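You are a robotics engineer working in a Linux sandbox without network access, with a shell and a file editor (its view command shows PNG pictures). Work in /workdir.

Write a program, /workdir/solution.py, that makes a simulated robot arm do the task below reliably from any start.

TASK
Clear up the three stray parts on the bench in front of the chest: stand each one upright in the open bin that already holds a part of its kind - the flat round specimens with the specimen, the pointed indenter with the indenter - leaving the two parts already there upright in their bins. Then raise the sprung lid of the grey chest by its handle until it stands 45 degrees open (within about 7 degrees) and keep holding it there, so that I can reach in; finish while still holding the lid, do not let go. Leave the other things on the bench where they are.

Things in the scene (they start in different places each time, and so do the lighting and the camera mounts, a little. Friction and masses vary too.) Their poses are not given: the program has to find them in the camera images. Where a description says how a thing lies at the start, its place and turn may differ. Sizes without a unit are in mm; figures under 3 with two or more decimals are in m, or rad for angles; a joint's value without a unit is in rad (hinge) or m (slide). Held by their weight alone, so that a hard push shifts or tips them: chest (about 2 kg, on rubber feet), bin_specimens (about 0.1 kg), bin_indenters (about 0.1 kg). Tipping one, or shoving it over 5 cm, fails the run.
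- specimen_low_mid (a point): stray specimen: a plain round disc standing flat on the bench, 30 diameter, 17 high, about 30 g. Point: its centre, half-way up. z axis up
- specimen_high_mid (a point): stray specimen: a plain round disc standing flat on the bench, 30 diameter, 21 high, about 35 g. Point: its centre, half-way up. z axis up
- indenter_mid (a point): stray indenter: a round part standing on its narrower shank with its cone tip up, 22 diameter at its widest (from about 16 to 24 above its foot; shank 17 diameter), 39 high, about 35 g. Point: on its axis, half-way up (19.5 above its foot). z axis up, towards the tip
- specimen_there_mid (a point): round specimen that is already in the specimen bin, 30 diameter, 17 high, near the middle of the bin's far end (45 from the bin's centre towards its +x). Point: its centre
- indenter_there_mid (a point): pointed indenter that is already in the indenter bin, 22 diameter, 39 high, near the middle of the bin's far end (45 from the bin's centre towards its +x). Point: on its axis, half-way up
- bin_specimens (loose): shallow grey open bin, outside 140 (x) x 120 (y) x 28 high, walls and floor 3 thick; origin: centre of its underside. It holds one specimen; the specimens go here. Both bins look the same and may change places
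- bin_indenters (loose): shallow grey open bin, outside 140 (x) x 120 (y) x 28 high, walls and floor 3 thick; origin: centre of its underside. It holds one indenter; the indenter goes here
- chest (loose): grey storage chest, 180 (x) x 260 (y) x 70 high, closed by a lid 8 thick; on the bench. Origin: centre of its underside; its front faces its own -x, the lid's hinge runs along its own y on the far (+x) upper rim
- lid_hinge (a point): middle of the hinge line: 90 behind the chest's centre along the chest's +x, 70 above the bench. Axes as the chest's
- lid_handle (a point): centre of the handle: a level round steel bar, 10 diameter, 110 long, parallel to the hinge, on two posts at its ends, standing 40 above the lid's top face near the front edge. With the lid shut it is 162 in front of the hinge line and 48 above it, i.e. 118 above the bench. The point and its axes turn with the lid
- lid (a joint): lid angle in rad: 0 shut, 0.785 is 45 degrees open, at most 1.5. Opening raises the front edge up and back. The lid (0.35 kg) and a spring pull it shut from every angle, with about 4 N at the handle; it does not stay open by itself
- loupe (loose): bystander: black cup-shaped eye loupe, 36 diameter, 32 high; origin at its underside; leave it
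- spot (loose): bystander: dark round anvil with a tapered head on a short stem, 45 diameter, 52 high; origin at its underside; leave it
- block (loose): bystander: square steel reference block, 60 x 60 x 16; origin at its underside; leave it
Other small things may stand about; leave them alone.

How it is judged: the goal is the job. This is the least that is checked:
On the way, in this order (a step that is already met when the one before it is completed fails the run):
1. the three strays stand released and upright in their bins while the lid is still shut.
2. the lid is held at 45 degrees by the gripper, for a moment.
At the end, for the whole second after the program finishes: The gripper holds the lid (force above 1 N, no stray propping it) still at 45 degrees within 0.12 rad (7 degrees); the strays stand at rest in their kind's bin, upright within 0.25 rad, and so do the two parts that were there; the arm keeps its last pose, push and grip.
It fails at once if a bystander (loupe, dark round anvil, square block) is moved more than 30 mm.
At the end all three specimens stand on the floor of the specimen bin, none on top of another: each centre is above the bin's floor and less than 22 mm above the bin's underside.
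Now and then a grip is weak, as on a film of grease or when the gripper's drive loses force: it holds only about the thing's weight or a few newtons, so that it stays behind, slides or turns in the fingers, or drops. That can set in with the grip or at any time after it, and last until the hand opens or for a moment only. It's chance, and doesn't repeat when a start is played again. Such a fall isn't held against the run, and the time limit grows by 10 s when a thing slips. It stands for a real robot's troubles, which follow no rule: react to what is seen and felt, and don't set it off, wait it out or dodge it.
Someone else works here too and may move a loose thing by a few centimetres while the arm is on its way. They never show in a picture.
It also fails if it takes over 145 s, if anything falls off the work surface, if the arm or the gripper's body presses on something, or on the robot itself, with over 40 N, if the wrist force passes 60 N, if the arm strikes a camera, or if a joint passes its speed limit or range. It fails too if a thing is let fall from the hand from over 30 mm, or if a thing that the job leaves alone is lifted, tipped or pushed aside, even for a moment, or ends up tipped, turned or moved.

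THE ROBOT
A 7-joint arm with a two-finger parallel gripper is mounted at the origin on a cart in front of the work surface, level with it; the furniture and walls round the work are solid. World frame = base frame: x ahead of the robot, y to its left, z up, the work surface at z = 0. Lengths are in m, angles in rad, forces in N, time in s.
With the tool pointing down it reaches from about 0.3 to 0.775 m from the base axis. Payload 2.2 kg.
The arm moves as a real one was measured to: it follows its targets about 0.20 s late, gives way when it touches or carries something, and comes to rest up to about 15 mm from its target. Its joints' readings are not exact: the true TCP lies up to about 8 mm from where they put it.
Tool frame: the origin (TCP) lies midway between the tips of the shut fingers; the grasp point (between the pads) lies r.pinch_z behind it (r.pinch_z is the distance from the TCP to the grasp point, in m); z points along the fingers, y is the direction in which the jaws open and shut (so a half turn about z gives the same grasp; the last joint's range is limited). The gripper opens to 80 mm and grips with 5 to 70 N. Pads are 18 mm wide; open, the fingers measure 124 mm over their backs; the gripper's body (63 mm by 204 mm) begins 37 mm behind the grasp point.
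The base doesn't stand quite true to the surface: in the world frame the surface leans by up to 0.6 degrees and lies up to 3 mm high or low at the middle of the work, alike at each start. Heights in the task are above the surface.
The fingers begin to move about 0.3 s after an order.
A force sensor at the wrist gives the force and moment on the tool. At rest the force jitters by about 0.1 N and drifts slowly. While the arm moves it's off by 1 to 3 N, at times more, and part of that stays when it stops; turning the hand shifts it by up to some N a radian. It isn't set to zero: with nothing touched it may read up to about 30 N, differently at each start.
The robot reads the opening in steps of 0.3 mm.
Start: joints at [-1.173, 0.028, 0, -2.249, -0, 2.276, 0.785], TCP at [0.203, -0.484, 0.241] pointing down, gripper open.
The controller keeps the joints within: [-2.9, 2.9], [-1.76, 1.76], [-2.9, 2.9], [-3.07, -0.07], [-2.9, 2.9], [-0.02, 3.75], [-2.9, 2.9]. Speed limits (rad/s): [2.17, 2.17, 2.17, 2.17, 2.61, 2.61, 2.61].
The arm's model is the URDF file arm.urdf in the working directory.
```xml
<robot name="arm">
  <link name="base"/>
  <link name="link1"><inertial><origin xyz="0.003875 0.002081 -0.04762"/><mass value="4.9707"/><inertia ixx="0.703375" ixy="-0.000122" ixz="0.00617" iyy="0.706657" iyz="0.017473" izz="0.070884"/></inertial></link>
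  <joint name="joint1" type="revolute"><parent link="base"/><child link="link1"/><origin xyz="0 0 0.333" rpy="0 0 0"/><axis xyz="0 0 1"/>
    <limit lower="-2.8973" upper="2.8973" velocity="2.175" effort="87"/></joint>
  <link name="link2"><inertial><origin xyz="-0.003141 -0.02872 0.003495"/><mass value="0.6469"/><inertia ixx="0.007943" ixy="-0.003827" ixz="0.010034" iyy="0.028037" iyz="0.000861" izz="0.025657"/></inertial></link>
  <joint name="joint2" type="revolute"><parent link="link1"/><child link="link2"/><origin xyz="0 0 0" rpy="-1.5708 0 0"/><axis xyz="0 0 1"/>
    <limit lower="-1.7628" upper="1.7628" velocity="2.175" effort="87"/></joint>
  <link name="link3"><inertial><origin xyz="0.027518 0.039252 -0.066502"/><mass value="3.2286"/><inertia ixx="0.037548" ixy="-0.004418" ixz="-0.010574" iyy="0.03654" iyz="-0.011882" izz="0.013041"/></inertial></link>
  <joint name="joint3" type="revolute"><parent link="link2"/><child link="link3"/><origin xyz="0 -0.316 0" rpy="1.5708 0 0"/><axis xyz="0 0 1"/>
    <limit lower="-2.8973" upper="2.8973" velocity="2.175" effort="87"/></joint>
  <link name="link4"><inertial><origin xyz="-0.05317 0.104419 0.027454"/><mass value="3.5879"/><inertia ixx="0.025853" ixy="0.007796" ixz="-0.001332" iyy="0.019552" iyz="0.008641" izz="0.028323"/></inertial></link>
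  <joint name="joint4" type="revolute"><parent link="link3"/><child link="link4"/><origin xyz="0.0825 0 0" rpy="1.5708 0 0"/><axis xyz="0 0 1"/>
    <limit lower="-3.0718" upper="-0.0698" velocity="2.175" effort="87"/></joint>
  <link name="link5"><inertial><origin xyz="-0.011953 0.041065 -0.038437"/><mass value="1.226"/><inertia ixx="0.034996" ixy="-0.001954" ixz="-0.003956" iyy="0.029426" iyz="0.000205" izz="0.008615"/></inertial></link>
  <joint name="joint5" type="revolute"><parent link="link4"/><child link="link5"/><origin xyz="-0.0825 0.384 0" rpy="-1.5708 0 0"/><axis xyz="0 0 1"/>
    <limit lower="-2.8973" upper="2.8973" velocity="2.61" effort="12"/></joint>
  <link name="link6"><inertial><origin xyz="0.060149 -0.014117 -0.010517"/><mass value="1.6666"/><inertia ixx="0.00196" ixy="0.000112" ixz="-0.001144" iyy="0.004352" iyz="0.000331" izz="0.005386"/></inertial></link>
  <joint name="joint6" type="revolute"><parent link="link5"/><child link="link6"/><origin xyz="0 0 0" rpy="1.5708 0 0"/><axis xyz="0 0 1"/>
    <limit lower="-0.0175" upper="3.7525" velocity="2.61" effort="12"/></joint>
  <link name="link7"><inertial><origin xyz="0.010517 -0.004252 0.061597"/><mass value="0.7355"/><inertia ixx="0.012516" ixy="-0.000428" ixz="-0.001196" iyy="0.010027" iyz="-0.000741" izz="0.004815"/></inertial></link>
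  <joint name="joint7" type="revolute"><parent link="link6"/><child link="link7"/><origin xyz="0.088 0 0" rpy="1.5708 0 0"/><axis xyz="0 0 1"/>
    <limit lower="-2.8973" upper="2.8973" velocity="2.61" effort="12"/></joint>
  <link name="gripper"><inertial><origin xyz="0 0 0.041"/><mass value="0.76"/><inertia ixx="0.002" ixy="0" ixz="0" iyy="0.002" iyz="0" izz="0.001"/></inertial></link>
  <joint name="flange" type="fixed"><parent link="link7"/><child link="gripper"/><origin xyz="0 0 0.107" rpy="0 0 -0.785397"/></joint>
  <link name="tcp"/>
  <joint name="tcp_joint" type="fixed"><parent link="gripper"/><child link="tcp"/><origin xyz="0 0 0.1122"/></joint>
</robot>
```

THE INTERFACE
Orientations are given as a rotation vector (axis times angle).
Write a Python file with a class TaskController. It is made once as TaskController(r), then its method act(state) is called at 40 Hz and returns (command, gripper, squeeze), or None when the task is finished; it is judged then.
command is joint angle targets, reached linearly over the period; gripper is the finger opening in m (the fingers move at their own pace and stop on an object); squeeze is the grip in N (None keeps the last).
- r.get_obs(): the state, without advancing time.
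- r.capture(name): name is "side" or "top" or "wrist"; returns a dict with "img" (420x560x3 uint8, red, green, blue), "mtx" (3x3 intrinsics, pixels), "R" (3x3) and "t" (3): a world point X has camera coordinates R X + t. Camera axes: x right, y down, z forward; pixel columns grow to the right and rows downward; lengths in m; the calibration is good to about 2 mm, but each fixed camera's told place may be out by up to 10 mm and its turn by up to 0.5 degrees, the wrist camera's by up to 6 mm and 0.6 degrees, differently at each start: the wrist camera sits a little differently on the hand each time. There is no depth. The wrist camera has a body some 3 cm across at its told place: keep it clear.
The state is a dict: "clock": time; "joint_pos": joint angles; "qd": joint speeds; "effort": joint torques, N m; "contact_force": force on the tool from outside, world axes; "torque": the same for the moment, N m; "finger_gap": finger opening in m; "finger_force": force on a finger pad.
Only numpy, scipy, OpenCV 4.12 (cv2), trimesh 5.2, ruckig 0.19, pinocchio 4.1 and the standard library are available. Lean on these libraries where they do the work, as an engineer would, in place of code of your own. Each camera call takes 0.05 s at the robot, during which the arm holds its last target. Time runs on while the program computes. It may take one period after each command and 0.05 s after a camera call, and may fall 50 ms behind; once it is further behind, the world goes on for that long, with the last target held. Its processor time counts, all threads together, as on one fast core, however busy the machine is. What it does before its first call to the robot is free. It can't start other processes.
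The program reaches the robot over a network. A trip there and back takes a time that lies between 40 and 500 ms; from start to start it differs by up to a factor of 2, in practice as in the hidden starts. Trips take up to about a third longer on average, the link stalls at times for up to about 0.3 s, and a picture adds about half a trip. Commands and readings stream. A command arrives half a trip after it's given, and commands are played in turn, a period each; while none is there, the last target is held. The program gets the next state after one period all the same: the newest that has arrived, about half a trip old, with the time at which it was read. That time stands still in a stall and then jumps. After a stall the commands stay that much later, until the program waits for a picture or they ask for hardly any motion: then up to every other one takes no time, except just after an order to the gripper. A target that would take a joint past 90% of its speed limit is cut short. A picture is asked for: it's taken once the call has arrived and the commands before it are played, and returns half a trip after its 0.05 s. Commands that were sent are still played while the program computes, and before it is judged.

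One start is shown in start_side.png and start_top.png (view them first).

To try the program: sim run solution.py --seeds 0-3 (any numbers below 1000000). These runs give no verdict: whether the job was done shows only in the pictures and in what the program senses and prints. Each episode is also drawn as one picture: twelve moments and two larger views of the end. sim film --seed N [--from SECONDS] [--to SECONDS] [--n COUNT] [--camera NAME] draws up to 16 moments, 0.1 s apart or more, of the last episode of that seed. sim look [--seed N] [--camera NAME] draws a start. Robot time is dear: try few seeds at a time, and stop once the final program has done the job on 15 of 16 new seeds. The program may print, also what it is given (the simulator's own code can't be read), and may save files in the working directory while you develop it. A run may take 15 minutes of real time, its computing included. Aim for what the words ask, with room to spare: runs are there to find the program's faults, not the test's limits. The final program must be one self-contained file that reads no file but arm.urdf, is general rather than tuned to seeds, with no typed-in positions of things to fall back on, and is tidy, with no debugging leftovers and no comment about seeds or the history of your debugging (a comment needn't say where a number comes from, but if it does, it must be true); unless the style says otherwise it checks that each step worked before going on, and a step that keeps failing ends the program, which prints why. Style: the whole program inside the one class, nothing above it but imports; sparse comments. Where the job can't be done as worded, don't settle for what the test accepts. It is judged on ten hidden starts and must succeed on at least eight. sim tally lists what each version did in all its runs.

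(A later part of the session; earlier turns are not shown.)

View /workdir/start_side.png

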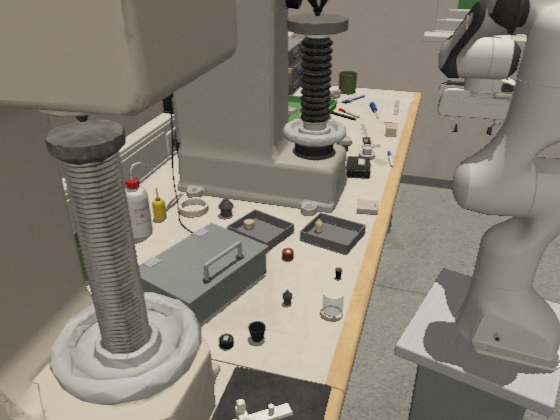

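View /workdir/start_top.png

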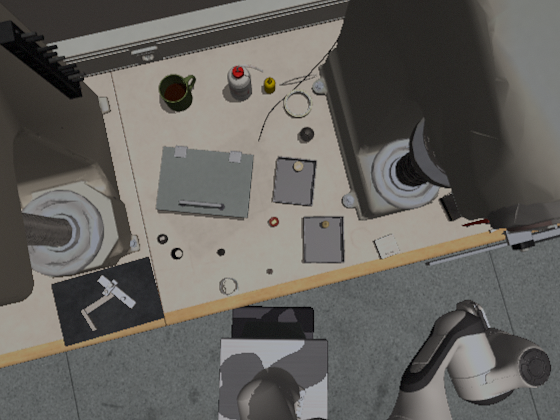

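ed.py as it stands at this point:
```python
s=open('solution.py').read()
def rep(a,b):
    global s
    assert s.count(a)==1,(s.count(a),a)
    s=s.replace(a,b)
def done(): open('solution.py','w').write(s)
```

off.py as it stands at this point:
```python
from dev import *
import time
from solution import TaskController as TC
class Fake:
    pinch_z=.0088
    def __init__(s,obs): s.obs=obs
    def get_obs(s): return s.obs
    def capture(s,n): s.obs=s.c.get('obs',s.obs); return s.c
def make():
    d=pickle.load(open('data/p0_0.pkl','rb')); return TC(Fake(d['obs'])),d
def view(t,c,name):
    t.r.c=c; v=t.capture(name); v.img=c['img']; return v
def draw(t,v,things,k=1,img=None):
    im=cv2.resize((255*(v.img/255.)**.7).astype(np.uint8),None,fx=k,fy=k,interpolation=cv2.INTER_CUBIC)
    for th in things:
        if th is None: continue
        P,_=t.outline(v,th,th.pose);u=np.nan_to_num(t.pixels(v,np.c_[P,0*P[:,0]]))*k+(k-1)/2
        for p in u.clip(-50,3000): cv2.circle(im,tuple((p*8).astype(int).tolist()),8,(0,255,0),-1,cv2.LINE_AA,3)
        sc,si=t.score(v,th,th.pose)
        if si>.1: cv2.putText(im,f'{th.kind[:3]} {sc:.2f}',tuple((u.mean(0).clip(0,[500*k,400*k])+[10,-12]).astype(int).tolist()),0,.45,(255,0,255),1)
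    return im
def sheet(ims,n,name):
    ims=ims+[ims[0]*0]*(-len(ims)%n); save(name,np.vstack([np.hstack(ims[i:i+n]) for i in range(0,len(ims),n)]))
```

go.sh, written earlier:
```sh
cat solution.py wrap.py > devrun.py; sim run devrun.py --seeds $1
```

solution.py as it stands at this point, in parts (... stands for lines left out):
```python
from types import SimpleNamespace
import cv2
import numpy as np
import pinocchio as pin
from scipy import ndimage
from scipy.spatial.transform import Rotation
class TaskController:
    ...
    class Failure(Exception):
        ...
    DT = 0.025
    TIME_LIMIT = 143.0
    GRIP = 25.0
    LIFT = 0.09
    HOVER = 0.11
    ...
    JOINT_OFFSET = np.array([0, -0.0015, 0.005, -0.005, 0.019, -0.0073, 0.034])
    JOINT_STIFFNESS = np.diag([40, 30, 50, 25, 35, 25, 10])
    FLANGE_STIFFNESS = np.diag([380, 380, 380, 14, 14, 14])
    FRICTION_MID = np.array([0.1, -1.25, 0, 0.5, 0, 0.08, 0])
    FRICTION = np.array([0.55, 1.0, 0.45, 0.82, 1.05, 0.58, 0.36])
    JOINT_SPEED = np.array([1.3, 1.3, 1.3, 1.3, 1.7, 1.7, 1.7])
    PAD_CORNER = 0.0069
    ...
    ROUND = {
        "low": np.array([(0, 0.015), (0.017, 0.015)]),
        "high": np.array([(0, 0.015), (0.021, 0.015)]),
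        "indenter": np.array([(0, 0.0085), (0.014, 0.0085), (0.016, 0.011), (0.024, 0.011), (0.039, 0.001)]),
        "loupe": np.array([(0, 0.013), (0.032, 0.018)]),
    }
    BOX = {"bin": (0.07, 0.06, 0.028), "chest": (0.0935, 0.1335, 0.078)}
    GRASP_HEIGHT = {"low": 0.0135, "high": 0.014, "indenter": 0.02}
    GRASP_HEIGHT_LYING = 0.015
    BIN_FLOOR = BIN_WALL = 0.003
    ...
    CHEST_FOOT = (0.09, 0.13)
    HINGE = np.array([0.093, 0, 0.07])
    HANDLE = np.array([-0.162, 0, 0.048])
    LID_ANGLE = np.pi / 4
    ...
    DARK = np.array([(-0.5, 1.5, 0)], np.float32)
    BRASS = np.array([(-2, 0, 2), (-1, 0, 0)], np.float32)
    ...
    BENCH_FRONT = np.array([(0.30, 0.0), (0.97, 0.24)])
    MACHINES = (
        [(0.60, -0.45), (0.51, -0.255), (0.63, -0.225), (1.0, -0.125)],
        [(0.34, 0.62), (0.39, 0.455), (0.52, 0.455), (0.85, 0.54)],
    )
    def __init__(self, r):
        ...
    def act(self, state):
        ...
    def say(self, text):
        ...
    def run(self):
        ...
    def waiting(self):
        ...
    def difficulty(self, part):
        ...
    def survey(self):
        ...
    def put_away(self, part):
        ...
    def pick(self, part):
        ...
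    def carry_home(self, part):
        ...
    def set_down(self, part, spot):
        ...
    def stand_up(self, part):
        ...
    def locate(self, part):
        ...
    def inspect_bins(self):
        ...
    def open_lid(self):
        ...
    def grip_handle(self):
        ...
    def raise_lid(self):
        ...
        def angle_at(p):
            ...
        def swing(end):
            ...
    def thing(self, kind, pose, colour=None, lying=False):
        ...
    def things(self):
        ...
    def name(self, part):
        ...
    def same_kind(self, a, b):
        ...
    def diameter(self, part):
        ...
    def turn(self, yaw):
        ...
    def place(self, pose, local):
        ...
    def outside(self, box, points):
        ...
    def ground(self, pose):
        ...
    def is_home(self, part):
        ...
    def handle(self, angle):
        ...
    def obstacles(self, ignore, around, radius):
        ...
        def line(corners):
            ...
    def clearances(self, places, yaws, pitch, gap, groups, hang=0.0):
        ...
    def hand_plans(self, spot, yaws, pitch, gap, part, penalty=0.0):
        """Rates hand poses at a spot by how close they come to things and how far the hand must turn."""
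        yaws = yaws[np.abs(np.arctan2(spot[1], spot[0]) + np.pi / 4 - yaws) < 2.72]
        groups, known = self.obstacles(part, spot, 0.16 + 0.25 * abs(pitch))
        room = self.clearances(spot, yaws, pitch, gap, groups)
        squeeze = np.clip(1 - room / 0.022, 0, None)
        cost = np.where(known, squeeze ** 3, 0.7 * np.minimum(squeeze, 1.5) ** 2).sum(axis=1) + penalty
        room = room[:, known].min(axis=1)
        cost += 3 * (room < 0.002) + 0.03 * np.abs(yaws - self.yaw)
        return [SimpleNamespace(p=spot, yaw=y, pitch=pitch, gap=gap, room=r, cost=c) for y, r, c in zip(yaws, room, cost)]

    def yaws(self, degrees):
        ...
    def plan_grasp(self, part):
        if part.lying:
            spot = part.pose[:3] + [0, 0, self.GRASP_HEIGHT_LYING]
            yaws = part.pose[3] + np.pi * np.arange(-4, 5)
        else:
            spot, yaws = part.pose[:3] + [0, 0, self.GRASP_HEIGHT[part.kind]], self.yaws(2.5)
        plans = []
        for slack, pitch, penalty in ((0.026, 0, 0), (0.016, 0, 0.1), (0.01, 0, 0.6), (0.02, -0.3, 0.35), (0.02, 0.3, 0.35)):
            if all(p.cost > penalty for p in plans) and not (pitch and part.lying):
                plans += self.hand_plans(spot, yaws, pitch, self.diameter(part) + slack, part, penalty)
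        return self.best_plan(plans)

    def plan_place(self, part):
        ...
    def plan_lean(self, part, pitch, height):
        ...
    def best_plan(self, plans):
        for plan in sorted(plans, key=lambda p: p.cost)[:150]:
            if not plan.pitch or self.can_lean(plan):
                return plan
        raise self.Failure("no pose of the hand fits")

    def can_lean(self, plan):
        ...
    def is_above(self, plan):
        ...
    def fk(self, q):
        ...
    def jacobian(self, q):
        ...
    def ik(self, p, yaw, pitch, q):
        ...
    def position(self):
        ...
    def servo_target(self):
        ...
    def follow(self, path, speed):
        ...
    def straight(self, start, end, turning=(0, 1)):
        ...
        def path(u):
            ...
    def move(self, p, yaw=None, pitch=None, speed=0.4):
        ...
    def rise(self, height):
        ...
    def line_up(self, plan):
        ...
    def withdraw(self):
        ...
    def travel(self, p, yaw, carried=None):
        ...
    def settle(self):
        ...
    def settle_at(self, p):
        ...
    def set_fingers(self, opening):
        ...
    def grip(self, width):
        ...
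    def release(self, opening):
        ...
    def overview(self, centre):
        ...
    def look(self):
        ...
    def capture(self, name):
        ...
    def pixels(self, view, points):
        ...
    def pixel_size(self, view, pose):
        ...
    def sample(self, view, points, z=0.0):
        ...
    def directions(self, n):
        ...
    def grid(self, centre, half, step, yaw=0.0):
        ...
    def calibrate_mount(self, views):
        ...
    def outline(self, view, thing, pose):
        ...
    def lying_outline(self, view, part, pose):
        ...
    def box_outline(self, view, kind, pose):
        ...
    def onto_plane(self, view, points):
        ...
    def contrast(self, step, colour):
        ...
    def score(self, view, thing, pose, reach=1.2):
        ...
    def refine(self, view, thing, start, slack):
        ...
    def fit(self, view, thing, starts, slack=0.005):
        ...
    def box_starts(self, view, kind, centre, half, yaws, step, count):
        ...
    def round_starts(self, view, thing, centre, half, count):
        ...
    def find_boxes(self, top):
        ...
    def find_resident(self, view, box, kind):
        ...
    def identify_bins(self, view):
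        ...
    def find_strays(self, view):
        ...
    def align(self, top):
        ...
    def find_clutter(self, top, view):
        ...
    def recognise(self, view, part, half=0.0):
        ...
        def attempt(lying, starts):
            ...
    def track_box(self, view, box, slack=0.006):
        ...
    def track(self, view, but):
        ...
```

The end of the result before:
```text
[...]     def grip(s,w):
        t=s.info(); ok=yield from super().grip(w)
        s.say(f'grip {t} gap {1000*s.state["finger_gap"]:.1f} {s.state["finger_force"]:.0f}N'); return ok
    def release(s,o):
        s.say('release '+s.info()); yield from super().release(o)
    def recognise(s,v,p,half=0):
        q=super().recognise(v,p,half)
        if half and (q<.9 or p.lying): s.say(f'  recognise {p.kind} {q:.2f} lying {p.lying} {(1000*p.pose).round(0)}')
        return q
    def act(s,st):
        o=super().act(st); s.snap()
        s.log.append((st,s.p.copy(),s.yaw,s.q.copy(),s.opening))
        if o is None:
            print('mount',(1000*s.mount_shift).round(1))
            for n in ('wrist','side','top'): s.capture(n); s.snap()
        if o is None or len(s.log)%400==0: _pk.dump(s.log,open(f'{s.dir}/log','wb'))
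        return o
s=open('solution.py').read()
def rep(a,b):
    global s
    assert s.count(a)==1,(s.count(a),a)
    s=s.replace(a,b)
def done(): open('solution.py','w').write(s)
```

```bash
cd /workdir; cat -n solution.py | sed -n '768,840p'; sim tally; ls pics | head -30
```

```text
   768	        foot = unit * self.CHEST_FOOT + [self.HINGE[0] - self.CHEST_FOOT[0], 0] if kind == "chest" else unit * half
   769	        upper, lower = (self.onto_plane(view, self.place(pose, np.c_[ring, np.full(len(ring), z)]))
   770	                        for ring, z in ((rim, top), (foot, 0)))
   771	        normals = normals @ self.turn(pose[3])[:2, :2].T
   772	        shows = ((lower - upper) * normals).sum(axis=1, keepdims=True) > 0
   773	        return np.where(shows & (third == 0), lower, upper), normals
   774	
   775	    def onto_plane(self, view, points):
   776	        return view.eye[:2] + (points[..., :2] - view.eye[:2]) * view.eye[2] / (view.eye[2] - points[..., 2:])
   777	
   778	    def contrast(self, step, colour):
   779	        if colour is None:
   780	            return np.sqrt(np.einsum("...i,...i", step, step) / 3)
   781	        return np.max([step @ weights for weights in colour], axis=0)
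   782	
   783	    def score(self, view, thing, pose, reach=1.2):
   784	        """The share of the outline in sight that lies on an edge, and the share that is in sight."""
   785	        points, normals = self.outline(view, thing, pose)
   786	        step = normals * reach * self.pixel_size(view, np.reshape(pose, (-1, 4)).mean(axis=0))
   787	        outer, seen = self.sample(view, points + step)
   788	        edge = np.tanh(self.contrast(outer - self.sample(view, points - step)[0], thing.colour) / 0.15)
   789	        return (edge * seen).sum(axis=-1) / np.maximum(seen.sum(axis=-1), 1), seen.mean(axis=-1)
   790	
   791	    def refine(self, view, thing, start, slack):
   792	        """Robust Gauss-Newton fit of an outline to the nearest edges."""
   793	        pose, pixel = start.copy(), self.pixel_size(view, start)
   794	        leeway = [0.01, 0.01, 0.0003 if thing.kind == "bin" else 0.001, 0.3 if thing.lying else 0.05]
   795	        prior = np.diag(1 / np.square(leeway))
   796	        for reach in np.geomspace(max(slack / pixel, 3), 3, 4):
   797	            points, normals = self.outline(view, thing, pose)
   798	            t = np.arange(-int(2 * reach) - 2, int(2 * reach) + 3) / 2
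   799	            colour, seen = self.sample(view, points[:, None] + normals[:, None] * (t * pixel)[:, None])
   800	            t, step = t[2:-2], colour[:, 4:] - colour[:, :-4]
   801	            edge = self.contrast(step, thing.colour)
   802	            peak = (np.tanh(edge / 0.5) * np.exp(-0.5 * (t / reach) ** 2)).argmax(axis=1)
   803	            rows = np.arange(len(peak))
   804	            # Edges are centred in linear light, where they lean least towards their dark side.
   805	            light = np.exp(2.2 * colour)
   806	            mass = np.square(light[:, 4:] - light[:, :-4]).sum(axis=2) * (np.abs(t - t[peak, None]) <= 2) + 1e-9
   807	            offset = (mass @ t / mass.sum(axis=1) + 0.3 * np.sign(step[rows, peak, 1])) * pixel
   808	            trust = np.clip(edge[rows, peak] / 0.15 - 0.3, 0, 1) * seen[rows, peak + 2] / (1.5 * pixel) ** 2
   809	            jac = np.stack([((self.outline(view, thing, pose + d)[0] - points) * normals).sum(axis=1) / 1e-6
   810	                            for d in np.eye(4) * 1e-6], axis=1).clip(-3, 3)
   811	            change = np.zeros(4)
   812	            for spread in np.geomspace(reach, max(0.7, reach / 6), 5):
   813	                weighted = jac.T * trust / (1 + ((offset - jac @ change) / (spread * pixel)) ** 2) ** 2
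   814	                change = np.linalg.solve(weighted @ jac + prior, weighted @ offset + prior @ (start - pose))
   815	            pose += change
   816	        return pose
   817	
   818	    def fit(self, view, thing, starts, slack=0.005):
   819	        """The best of the fits from several starts, as (quality, pose)."""
   820	        best = 0, None
   821	        for start in starts:
   822	            pose = self.refine(view, thing, start, slack)
   823	            quality, sight = self.score(view, thing, pose)
   824	            quality *= min(1, sight / (0.1 if thing.kind in self.BOX else 0.75))
   825	            if quality > best[0] and abs(pose[2] - start[2]) < 0.008:
   826	                best = quality, pose
   827	        return best
   828	
   829	    def box_starts(self, view, kind, centre, half, yaws, step, count):
   830	        *size, top = self.BOX[kind]
   831	        nx, ny = (np.array(size) / step).round().astype(int)
   832	        peaks = []
   833	        for yaw in yaws:
   834	            points = self.grid(centre, half + max(size) + step, step, yaw)
   835	            colour, seen = self.sample(view, points, top)
   836	            edges = [np.where(seen, np.tanh(self.contrast(g, None) / 0.06), 0.3) for g in np.gradient(colour, axis=(0, 1))]
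   837	            ends = ndimage.uniform_filter1d(ndimage.maximum_filter1d(edges[0], 2, axis=0), 2 * ny, axis=1)
   838	            sides = ndimage.uniform_filter1d(ndimage.maximum_filter1d(edges[1], 2, axis=1), 2 * nx, axis=0)
   839	            total = np.roll(ends, nx, 0) * np.roll(ends, -nx, 0) * np.roll(sides, ny, 1) * np.roll(sides, -ny, 1)
   840	            if kind == "chest":
version 1, probe0.py: 1 runs, on seeds 0; peak wrist force 0 N, highest fall 0 mm, largest shift of a thing to be left alone 0 mm
version 2, probe1.py: 3 runs, on seeds 0,20,23; peak wrist force 1 N, highest fall 0 mm, largest shift of a thing to be left alone 0 mm
version 3, probe2.py: 1 runs, on seeds 0; peak wrist force 20 N, highest fall 0 mm, largest shift of a thing to be left alone 0 mm
version 4, devrun.py: 1 runs, on seeds 0; peak wrist force 0 N, highest fall 0 mm, largest shift of a thing to be left alone 0 mm
version 5, devrun.py: 1 runs, on seeds 0; peak wrist force 9 N, highest fall 0 mm, largest shift of a thing to be left alone 0 mm
version 6, devrun.py: 8 runs, on seeds 1-4,20,23,25,28; peak wrist force 9 N, highest fall 0 mm, largest shift of a thing to be left alone 0 mm
version 7, devrun.py: 4 runs, on seeds 15,65,67,93; peak wrist force 2 N, highest fall 0 mm, largest shift of a thing to be left alone 0 mm
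version 8, devrun.py: 4 runs, on seeds 15,65,67,93; peak wrist force 8 N, highest fall 0 mm, largest shift of a thing to be left alone 0 mm
version 9, devdrop.py: 2 runs, on seeds 1,4; peak wrist force 10 N, highest fall 73 mm, largest shift of a thing to be left alone 0 mm
version 10, devdrop.py: 2 runs, on seeds 3,28; peak wrist force 35 N, highest fall 142 mm, largest shift of a thing to be left alone 75 mm
The program as it stands hasn't run.
film_11_1.png
film_11_2.png
film_11_3.png
film_11_4.png
film_15_20.png
film_15_23.png
film_15_25.png
film_15_28.png
film_19_15.png
film_19_65.png
film_19_67.png
film_19_93.png
film_1_0.png
film_23_15.png
film_23_65.png
film_23_67.png
film_23_93.png
film_25_1.png
film_25_4.png
film_27_28.png
film_27_3.png
film_2_0.png
film_3_20.png
film_4_23.png
film_5_0.png
film_7_0.png
look_1.png
look_10.png
look_2.png
look_3.png
```

```bash
cd /workdir; cat t9.py; cat drop.py; ls -t rec | head -30
```

```text
from off import *
import glob
for d in sorted(glob.glob('rec/*'))[1:]:
    fs=sorted(glob.glob(d+'/*.pkl'))
    if len(fs)<3: continue
    C=[pickle.load(open(f,'rb')) for f in fs[:3]];t,_=make()
    top=view(t,C[0],'top');t.find_boxes(top);a=view(t,C[1],'wrist');b=view(t,C[2],'wrist');t.calibrate_mount([a,b])
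    for x in [t.chest]+t.bins:t.track_box(a,x,.02)
    t.track_box(b,t.chest,.02);res=t.identify_bins(a);t.find_strays(b);e=top.eye.copy();t.align(top);t.find_clutter(top,b)
    for p in t.parts:p.home=next(r.home for r in res if t.same_kind(r,p))
    t.parts+=res;t.yaw=0;t.p=np.array([.45,.1,.1]);print(d,len(t.parts),len(t.others),(top.eye-e)*1000,[c.mean(0).round(3).tolist() for c in t.clutter if np.hypot(*(c.mean(0)[:2]-[.31,.13]))<.05])
    f=lambda p:f'{p.p[:2].round(2)} y{p.yaw:.1f} p{p.pitch} r{1000*p.room:.0f} c{p.cost:.2f}'
    for p in t.parts[:3]:
        g=t.plan_grasp(p);p.pitch=g.pitch;p.hang=.014
        if g.pitch or g.room<.008: print('   ',f(g),'->',f(t.plan_place(p)))
    ind=next(p for p in t.parts if p.kind=='indenter');t.parts=[ind]+res
    for pitch in (-.67,.77):
        t0=time.time()
        try:print('      lean',f(t.plan_lean(ind,pitch,.015)),round(time.time()-t0,2))
        except t.Failure as e:print('      lean',pitch,e)

_B2=TaskController
class TaskController(_B2):
    dropped=False; timer=None
    def carry_home(s,part):
        if part.kind==KIND and not s.dropped: s.dropped=True; s.timer=int(DELAY*40)
        return (yield from super().carry_home(part))
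    def act(s,st):
        o=super().act(st)
        if s.timer is not None and o:
            s.timer-=1
            if -8<s.timer<0: o=(o[0],.036,o[2])
        return o
216750_885
216750_1776
216639_2182
216639_294
216338_2066
216337_138
216337_385
216337_454
216199_385
216198_2066
216199_454
216198_138
215336_123
215336_1776
215336_2575
215336_2097
215206_885
215206_294
215206_71
215206_2182
215091_963
215041_963
```

```bash
cd /workdir; cat > e.py <<'E'
from ed import *
rep('''        room = room[:, known].min(axis=1)
        cost += 3 * (room < 0.002) + 0.03 * np.abs(yaws - self.yaw)
        return [SimpleNamespace(p=spot, yaw=y, pitch=pitch, gap=gap, room=r, cost=c) for y, r, c in zip(yaws, room, cost)]
''','''        # Outlines of unknown things include their shadows, so the hand may cut them slightly.
        room = (room + 0.003 * ~known).min(axis=1)
        cost += 3 * (room < 0.002) + 0.03 * np.abs(yaws - self.yaw)
        return [SimpleNamespace(p=spot, yaw=y, pitch=pitch, gap=gap, room=r, cost=c)
                for y, r, c in zip(yaws, room, cost)]
''')
done()
E
python3 e.py; cat > t10.py <<'E'
from off import *
import glob
for d in sorted(glob.glob('rec/*'))[1:]:
    fs=sorted(glob.glob(d+'/*.pkl'))
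    if len(fs)<3: continue
    C=[pickle.load(open(f,'rb')) for f in fs[:3]];t,_=make()
    top=view(t,C[0],'top');t.find_boxes(top);a=view(t,C[1],'wrist');b=view(t,C[2],'wrist');t.calibrate_mount([a,b])
    for x in [t.chest]+t.bins:t.track_box(a,x,.02)
    t.track_box(b,t.chest,.02);res=t.identify_bins(a);t.find_strays(b);t.align(top);t.find_clutter(top,b)
    for p in t.parts:p.home=next(r.home for r in res if t.same_kind(r,p))
    t.parts+=res;t.yaw=0;t.p=np.array([.45,.1,.1]);o=[]
    for p in t.parts[:3]:
        g=t.plan_grasp(p);gr,k=t.obstacles(p,g.p,.2);r=t.clearances(g.p,[g.yaw],g.pitch,g.gap,gr)[0]
        p.pitch=g.pitch;p.hang=.014;h=t.plan_place(p)
        o.append(f'{1000*r[k].min():.0f}/{1000*r[~k].min() if (~k).any() else 99:.0f}/{1000*h.room:.0f}')
    print(d,o,len(t.clutter))
    if d=='rec/216750_885' or d=='rec/216750_1776':
        for f in sorted(glob.glob(d+'/*.after')):
            ths,_,cl=pickle.load(open(f,'rb'))
            for k,pose,_,ly in ths:
                if ly:
                    ind=next(p for p in t.parts if p.kind=='indenter');ind.pose=pose;ind.lying=True
                    keep=t.parts;t.parts=[ind];g=t.plan_grasp(ind);t.parts=keep;print('   ',f[-8:],pose.round(3),g.room,g.gap,g.cost)
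E
python3 t10.py
```

```text
rec/215091_963 ['19/47/9', '15/34/20', '24/52/9'] 6
rec/215206_2182 ['18/22/12', '19/49/12', '29/34/12'] 9
rec/215206_294 ['19/73/10', '23/71/10', '27/60/12'] 11
rec/215206_71 ['23/11/10', '4/13/12', '16/16/10'] 12
rec/215206_885 ['23/68/10', '21/33/10', '16/37/20'] 10
rec/215336_123 ['19/9/12', '16/9/12', '16/9/20'] 15
rec/215336_1776 ['12/112/13', '29/60/13', '20/55/19'] 9
rec/215336_2097 ['12/60/12', '29/58/19', '45/8/12'] 18
rec/215336_2575 ['11/36/10', '11/16/10', '29/22/12'] 16
rec/216198_138 ['12/64/12', '22/36/19', '19/21/12'] 13
rec/216198_2066 ['22/28/10', '-2/20/10', '7/37/12'] 16
rec/216199_385 ['11/57/9', '21/57/12', '5/60/11'] 8
rec/216199_454 ['29/23/10', '19/39/10', '18/26/12'] 16
rec/216337_138 ['12/63/10', '22/36/18', '19/21/10'] 12
rec/216337_385 ['11/57/9', '21/57/12', '5/60/11'] 9
rec/216337_454 ['19/41/10', '29/23/10', '18/26/12'] 16
rec/216338_2066 ['22/28/10', '-2/20/10', '7/37/12'] 16
rec/216639_2182 ['18/22/12', '19/49/12', '29/34/12'] 9
rec/216639_294 ['19/73/10', '23/70/10', '25/60/12'] 11
rec/216750_1776 ['12/110/13', '30/60/13', '20/54/19'] 8
    05.after [ 0.556 -0.064  0.003  4.782] -0.002975529894232748 0.032 5.108130807133332
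    06.after [ 0.556 -0.064  0.003  4.782] -0.002975529894232748 0.032 5.108130807133332
    07.after [ 0.556 -0.064  0.003  4.782] -0.002975529894232748 0.032 5.108130807133332
    08.after [ 0.556 -0.064  0.003  4.782] -0.002975529894232748 0.032 5.108130807133332
    09.after [ 0.556 -0.064  0.003  4.782] -0.002975529894232748 0.032 5.108130807133332
    10.after [ 0.556 -0.064  0.003  4.782] -0.002975529894232748 0.032 5.108130807133332
    11.after [ 0.556 -0.064  0.003  4.782] -0.002975529894232748 0.032 5.108130807133332
    12.after [ 0.555 -0.063  0.003  4.831] -0.003892444908618925 0.032 5.273816323828376
    13.after [ 0.555 -0.063  0.003  4.831] -0.003892444908618925 0.032 5.273816323828376
    14.after [ 0.555 -0.063  0.003  4.831] -0.003892444908618925 0.032 5.273816323828376
    15.after [ 0.555 -0.063  0.003  4.831] -0.003892444908618925 0.032 5.273816323828376
rec/216750_885 ['23/69/10', '21/33/10', '16/35/20'] 10
    12.after [0.336 0.116 0.    4.252] -0.01495683428645134 0.048 4.608316550374542
    13.after [0.335 0.114 0.    4.347] -0.01474398609995842 0.048 4.611161193140707
```

```bash
cd /workdir; cat > e.py <<'E'
from ed import *
rep('''        for plan in sorted(plans, key=lambda p: p.cost)[:150]:
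            if not plan.pitch or self.can_lean(plan):''','''        for rank, plan in enumerate(sorted(plans, key=lambda p: p.cost)):
            if not plan.pitch or (rank < 150 and self.can_lean(plan)):''')
rep('''        for slack, pitch, penalty in ((0.026, 0, 0), (0.016, 0, 0.1), (0.01, 0, 0.6), (0.02, -0.3, 0.35), (0.02, 0.3, 0.35)):
''','''        ways = (0.026, 0, 0), (0.016, 0, 0.1), (0.01, 0, 0.6), (0.02, -0.3, 0.35), (0.02, 0.3, 0.35)
        for slack, pitch, penalty in ways:
''')
rep('''            edges = [np.where(seen, np.tanh(self.contrast(g, None) / 0.06), 0.3) for g in np.gradient(colour, axis=(0, 1))]
''','''            edges = [np.where(seen, np.tanh(self.contrast(slope, None) / 0.06), 0.3)
                     for slope in np.gradient(colour, axis=(0, 1))]
''')
done()
E
python3 e.py; awk 'length>120{print FILENAME": "FNR}' solution.py; sh go.sh 15,67,119
```

```text
seed 15: ran (74.29 s, 2.11 s of it while the program computed)
  peaks (forces smoothed over 0.04 s; joint_speed as a share of its limit): {'wrist_N': 7.72, 'joint_speed': 0.63}
  printed:
    /workdir/rec/217016_454
    [ 12.6 s] grip at [516.  -17.5  13.4] plan [514. -16.  14.] yaw 0.96 pitch 0.00 room 19 cost 0.00 F [-0.3 -0.2  0.4] gap 29.3 25N
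    [ 18.4 s] release at [644.9 -93.3  16.2] plan [644. -91.  17.] yaw 1.48 pitch 0.00 room 9 cost 0.24 F [-1.6 -0.2  4.5]
    [ 20.6 s] the low specimen stands in its bin
    [ 26.5 s] grip at [361.2 264.8  14. ] plan [359. 265.  14.] yaw 1.40 pitch 0.00 room 23 cost 0.01 F [-0.2 -0.3  0.2] gap 29.5 25N
    [ 33.2 s] release at [647.4 -46.7  16.5] plan [647. -45.  17.] yaw 1.19 pitch 0.00 room 10 cost 0.34 F [-0.8  0.   1.7]
    [ 35.5 s] the high specimen stands in its bin
    [ 42.7 s] grip at [480.4 169.6  21.1] plan [479. 170.  21.] yaw 2.93 pitch -0.30 room 14 cost 0.41 F [ 0.1 -0.3  0.4] gap 20.4 25N
    [ 51.4 s] release at [ 441.9 -133.1   25. ] plan [ 440. -133.   24.] yaw 2.93 pitch -0.30 room 15 cost 0.04 F [-1.2  0.2  4.1]
    [ 54.8 s] the indenter stands in its bin
    [ 59.1 s]   recognise low 0.68 lying False [705. -82.   3.   0.]
    [ 67.5 s] grip at [559.2 240.4 117. ] plan [ 440. -133.   24.] yaw 1.33 pitch 0.00 room 15 cost 0.04 F [ 0.   0.1 -0.1] gap 9.1 25N
    [ 71.4 s] holding the lid at 45.1 degrees
    mount [0.4 4.6 3.8]
seed 67: ran (75.94 s, 2.47 s of it while the program computed)
  peaks (forces smoothed over 0.04 s; joint_speed as a share of its limit): {'wrist_N': 9.51, 'joint_speed': 0.64}
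  printed:
    /workdir/rec/217016_385
    [ 14.8 s] grip at [486.6 156.8  13.6] plan [485. 156.  14.] yaw 2.88 pitch 0.00 room 9 cost 0.23 F [ 0.1 -0.3  0.2] gap 29.5 25N
    [ 20.3 s] release at [417.7 -92.8  17.6] plan [416. -90.  16.] yaw 1.52 pitch 0.00 room 9 cost 0.23 F [-0.7 -0.3  3.6]
    [ 22.8 s] the high specimen stands in its bin
    [ 28.3 s] grip at [360.8 302.9  20.1] plan [359. 303.  20.] yaw 1.08 pitch 0.00 room 21 cost 0.00 F [ 0.3 -0.3  0.1] gap 20.7 25N
    [ 37.5 s] release at [613.  -58.6  22.7] plan [613. -56.  22.] yaw -1.43 pitch 0.00 room 10 cost 0.19 F [-0.2  0.1  2.4]
    [ 40.0 s] the indenter stands in its bin
    [ 47.3 s] grip at [514.8  -6.5  14. ] plan [513.  -6.  14.] yaw 0.62 pitch 0.30 room 7 cost 1.04 F [-0.6 -0.4 -0.2] gap 29.3 25N
    [ 54.8 s] release at [ 413.5 -138.8   18.3] plan [ 412. -138.   17.] yaw 1.35 pitch 0.30 room 11 cost 0.24 F [-0.9  0.1  3.7]
    [ 57.9 s] the low specimen stands in its bin
    [ 59.6 s]   recognise low 0.90 lying False [ 470. -112.    3.    0.]
    [ 68.7 s] grip at [559.8 174.6 114.7] plan [ 412. -138.   17.] yaw 1.33 pitch 0.00 room 11 cost 0.24 F [ 0.1 -0.3  0. ] gap 9.1 25N
    [ 72.6 s] holding the lid at 45.0 degrees
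    mount [ 5.9 -4.1 -1.6]
seed 119: ran (81.1 s, 2.46 s of it while the program computed)
  peaks (forces smoothed over 0.04 s; joint_speed as a share of its limit): {'wrist_N': 6.61, 'joint_speed': 0.64}; upsets: ['specimen_low was moved 27 mm at 10.3 s']
  printed:
    /workdir/rec/217016_864
    [ 14.8 s] grip at [386.3 241.9  13.5] plan [385. 242.  14.] yaw 3.19 pitch 0.00 room 16 cost 0.02 F [-0.1 -0.5 -0.1] gap 29.5 25N
    [ 21.9 s] release at [649.  -67.7  16.3] plan [648. -66.  16.] yaw 1.20 pitch 0.00 room 10 cost 0.26 F [-0.9  0.4  2. ]
    [ 24.4 s] the high specimen stands in its bin
    [ 32.7 s] grip at [394.9 312.5  13.4] plan [393. 312.  14.] yaw 2.50 pitch 0.00 room 12 cost 0.28 F [-0.4 -0.5  0.2] gap 29.3 25N
    [ 39.9 s] release at [642.8 -23.4  16. ] plan [642. -20.  16.] yaw 2.09 pitch 0.00 room 3 cost 0.84 F [-0.6  0.   2. ]
    [ 42.4 s] the low specimen stands in its bin
    [ 49.5 s] grip at [410.1 105.4  19.4] plan [409. 106.  21.] yaw 3.35 pitch -0.30 room 12 cost 0.49 F [-0.4 -0.2  0.5] gap 20.7 25N
    [ 57.4 s] release at [451.2  -8.7  22.5] plan [449.  -9.  22.] yaw 3.14 pitch -0.30 room 15 cost 0.04 F [-1.  -0.2  3.4]
    [ 60.5 s] the indenter stands in its bin
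    [ 65.2 s]   recognise low 0.89 lying False [707. -50.   3.   0.]
    [ 74.0 s] grip at [493.  242.8 117.8] plan [449.  -9.  22.] yaw 1.38 pitch 0.00 room 15 cost 0.04 F [-0.1  0.2 -0.1] gap 9.1 25N
    [ 77.8 s] holding the lid at 45.0 degrees
    mount [ 7.1 -1.8  3.8]
seed 15 drawn, picture: /workdir/pics/film_30_15.png
seed 67 drawn, picture: /workdir/pics/film_30_67.png
seed 119 drawn, picture: /workdir/pics/film_30_119.png
3 run
```

View /workdir/pics/film_30_119.png

```bash
cd /workdir; sim tally | tail -3
```

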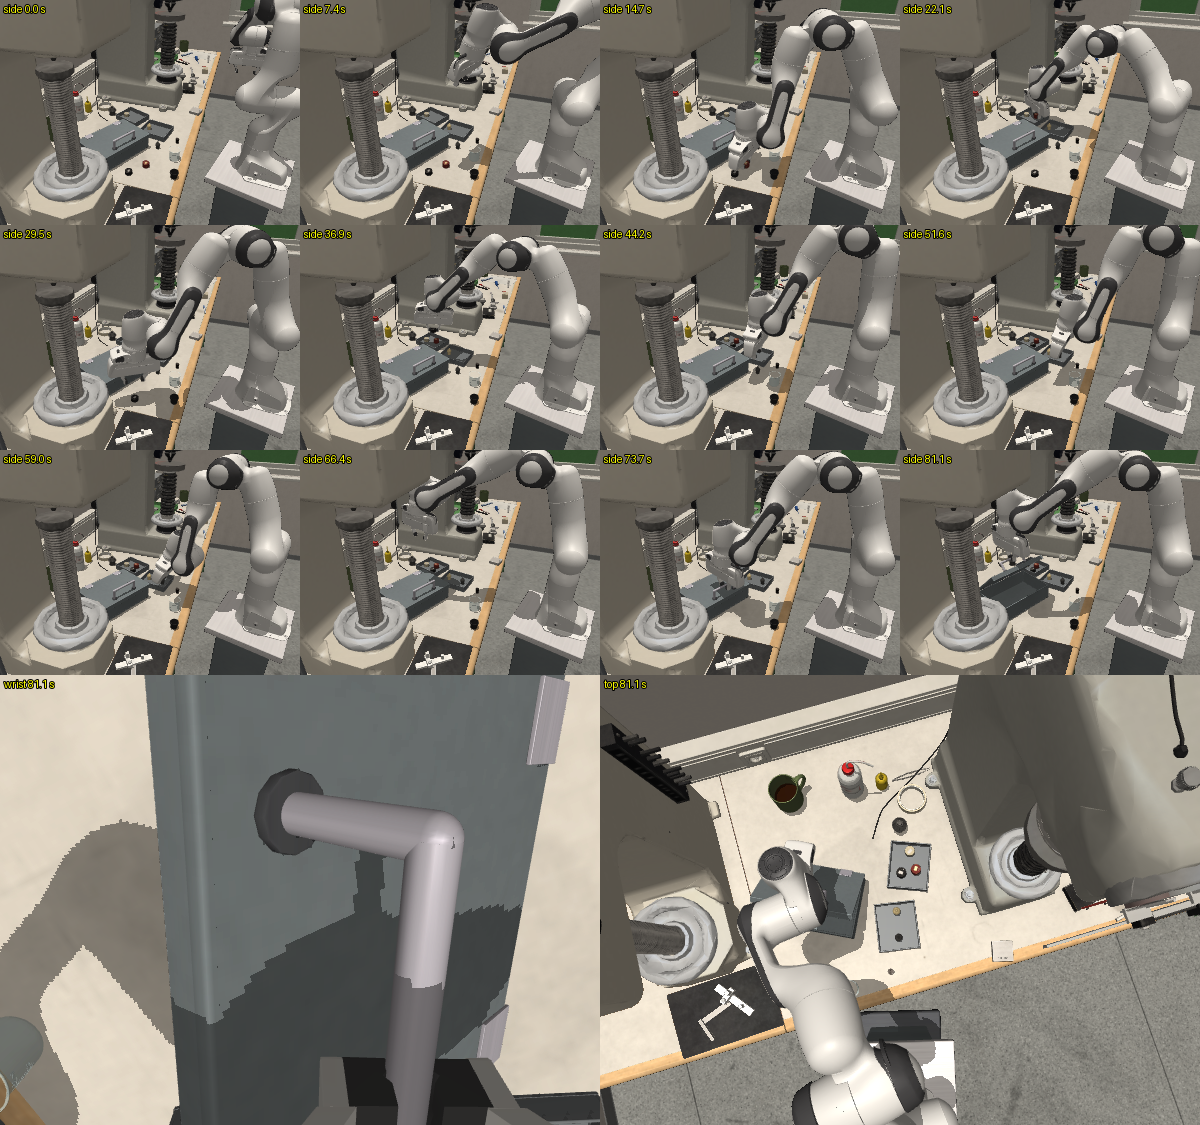

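```text
version 10, devdrop.py: 2 runs, on seeds 3,28; peak wrist force 35 N, highest fall 142 mm, largest shift of a thing to be left alone 75 mm
version 11, devrun.py: 3 runs, on seeds 15,67,119; peak wrist force 10 N, highest fall 0 mm, largest shift of a thing to be left alone 0 mm
The program as it stands hasn't run.
```

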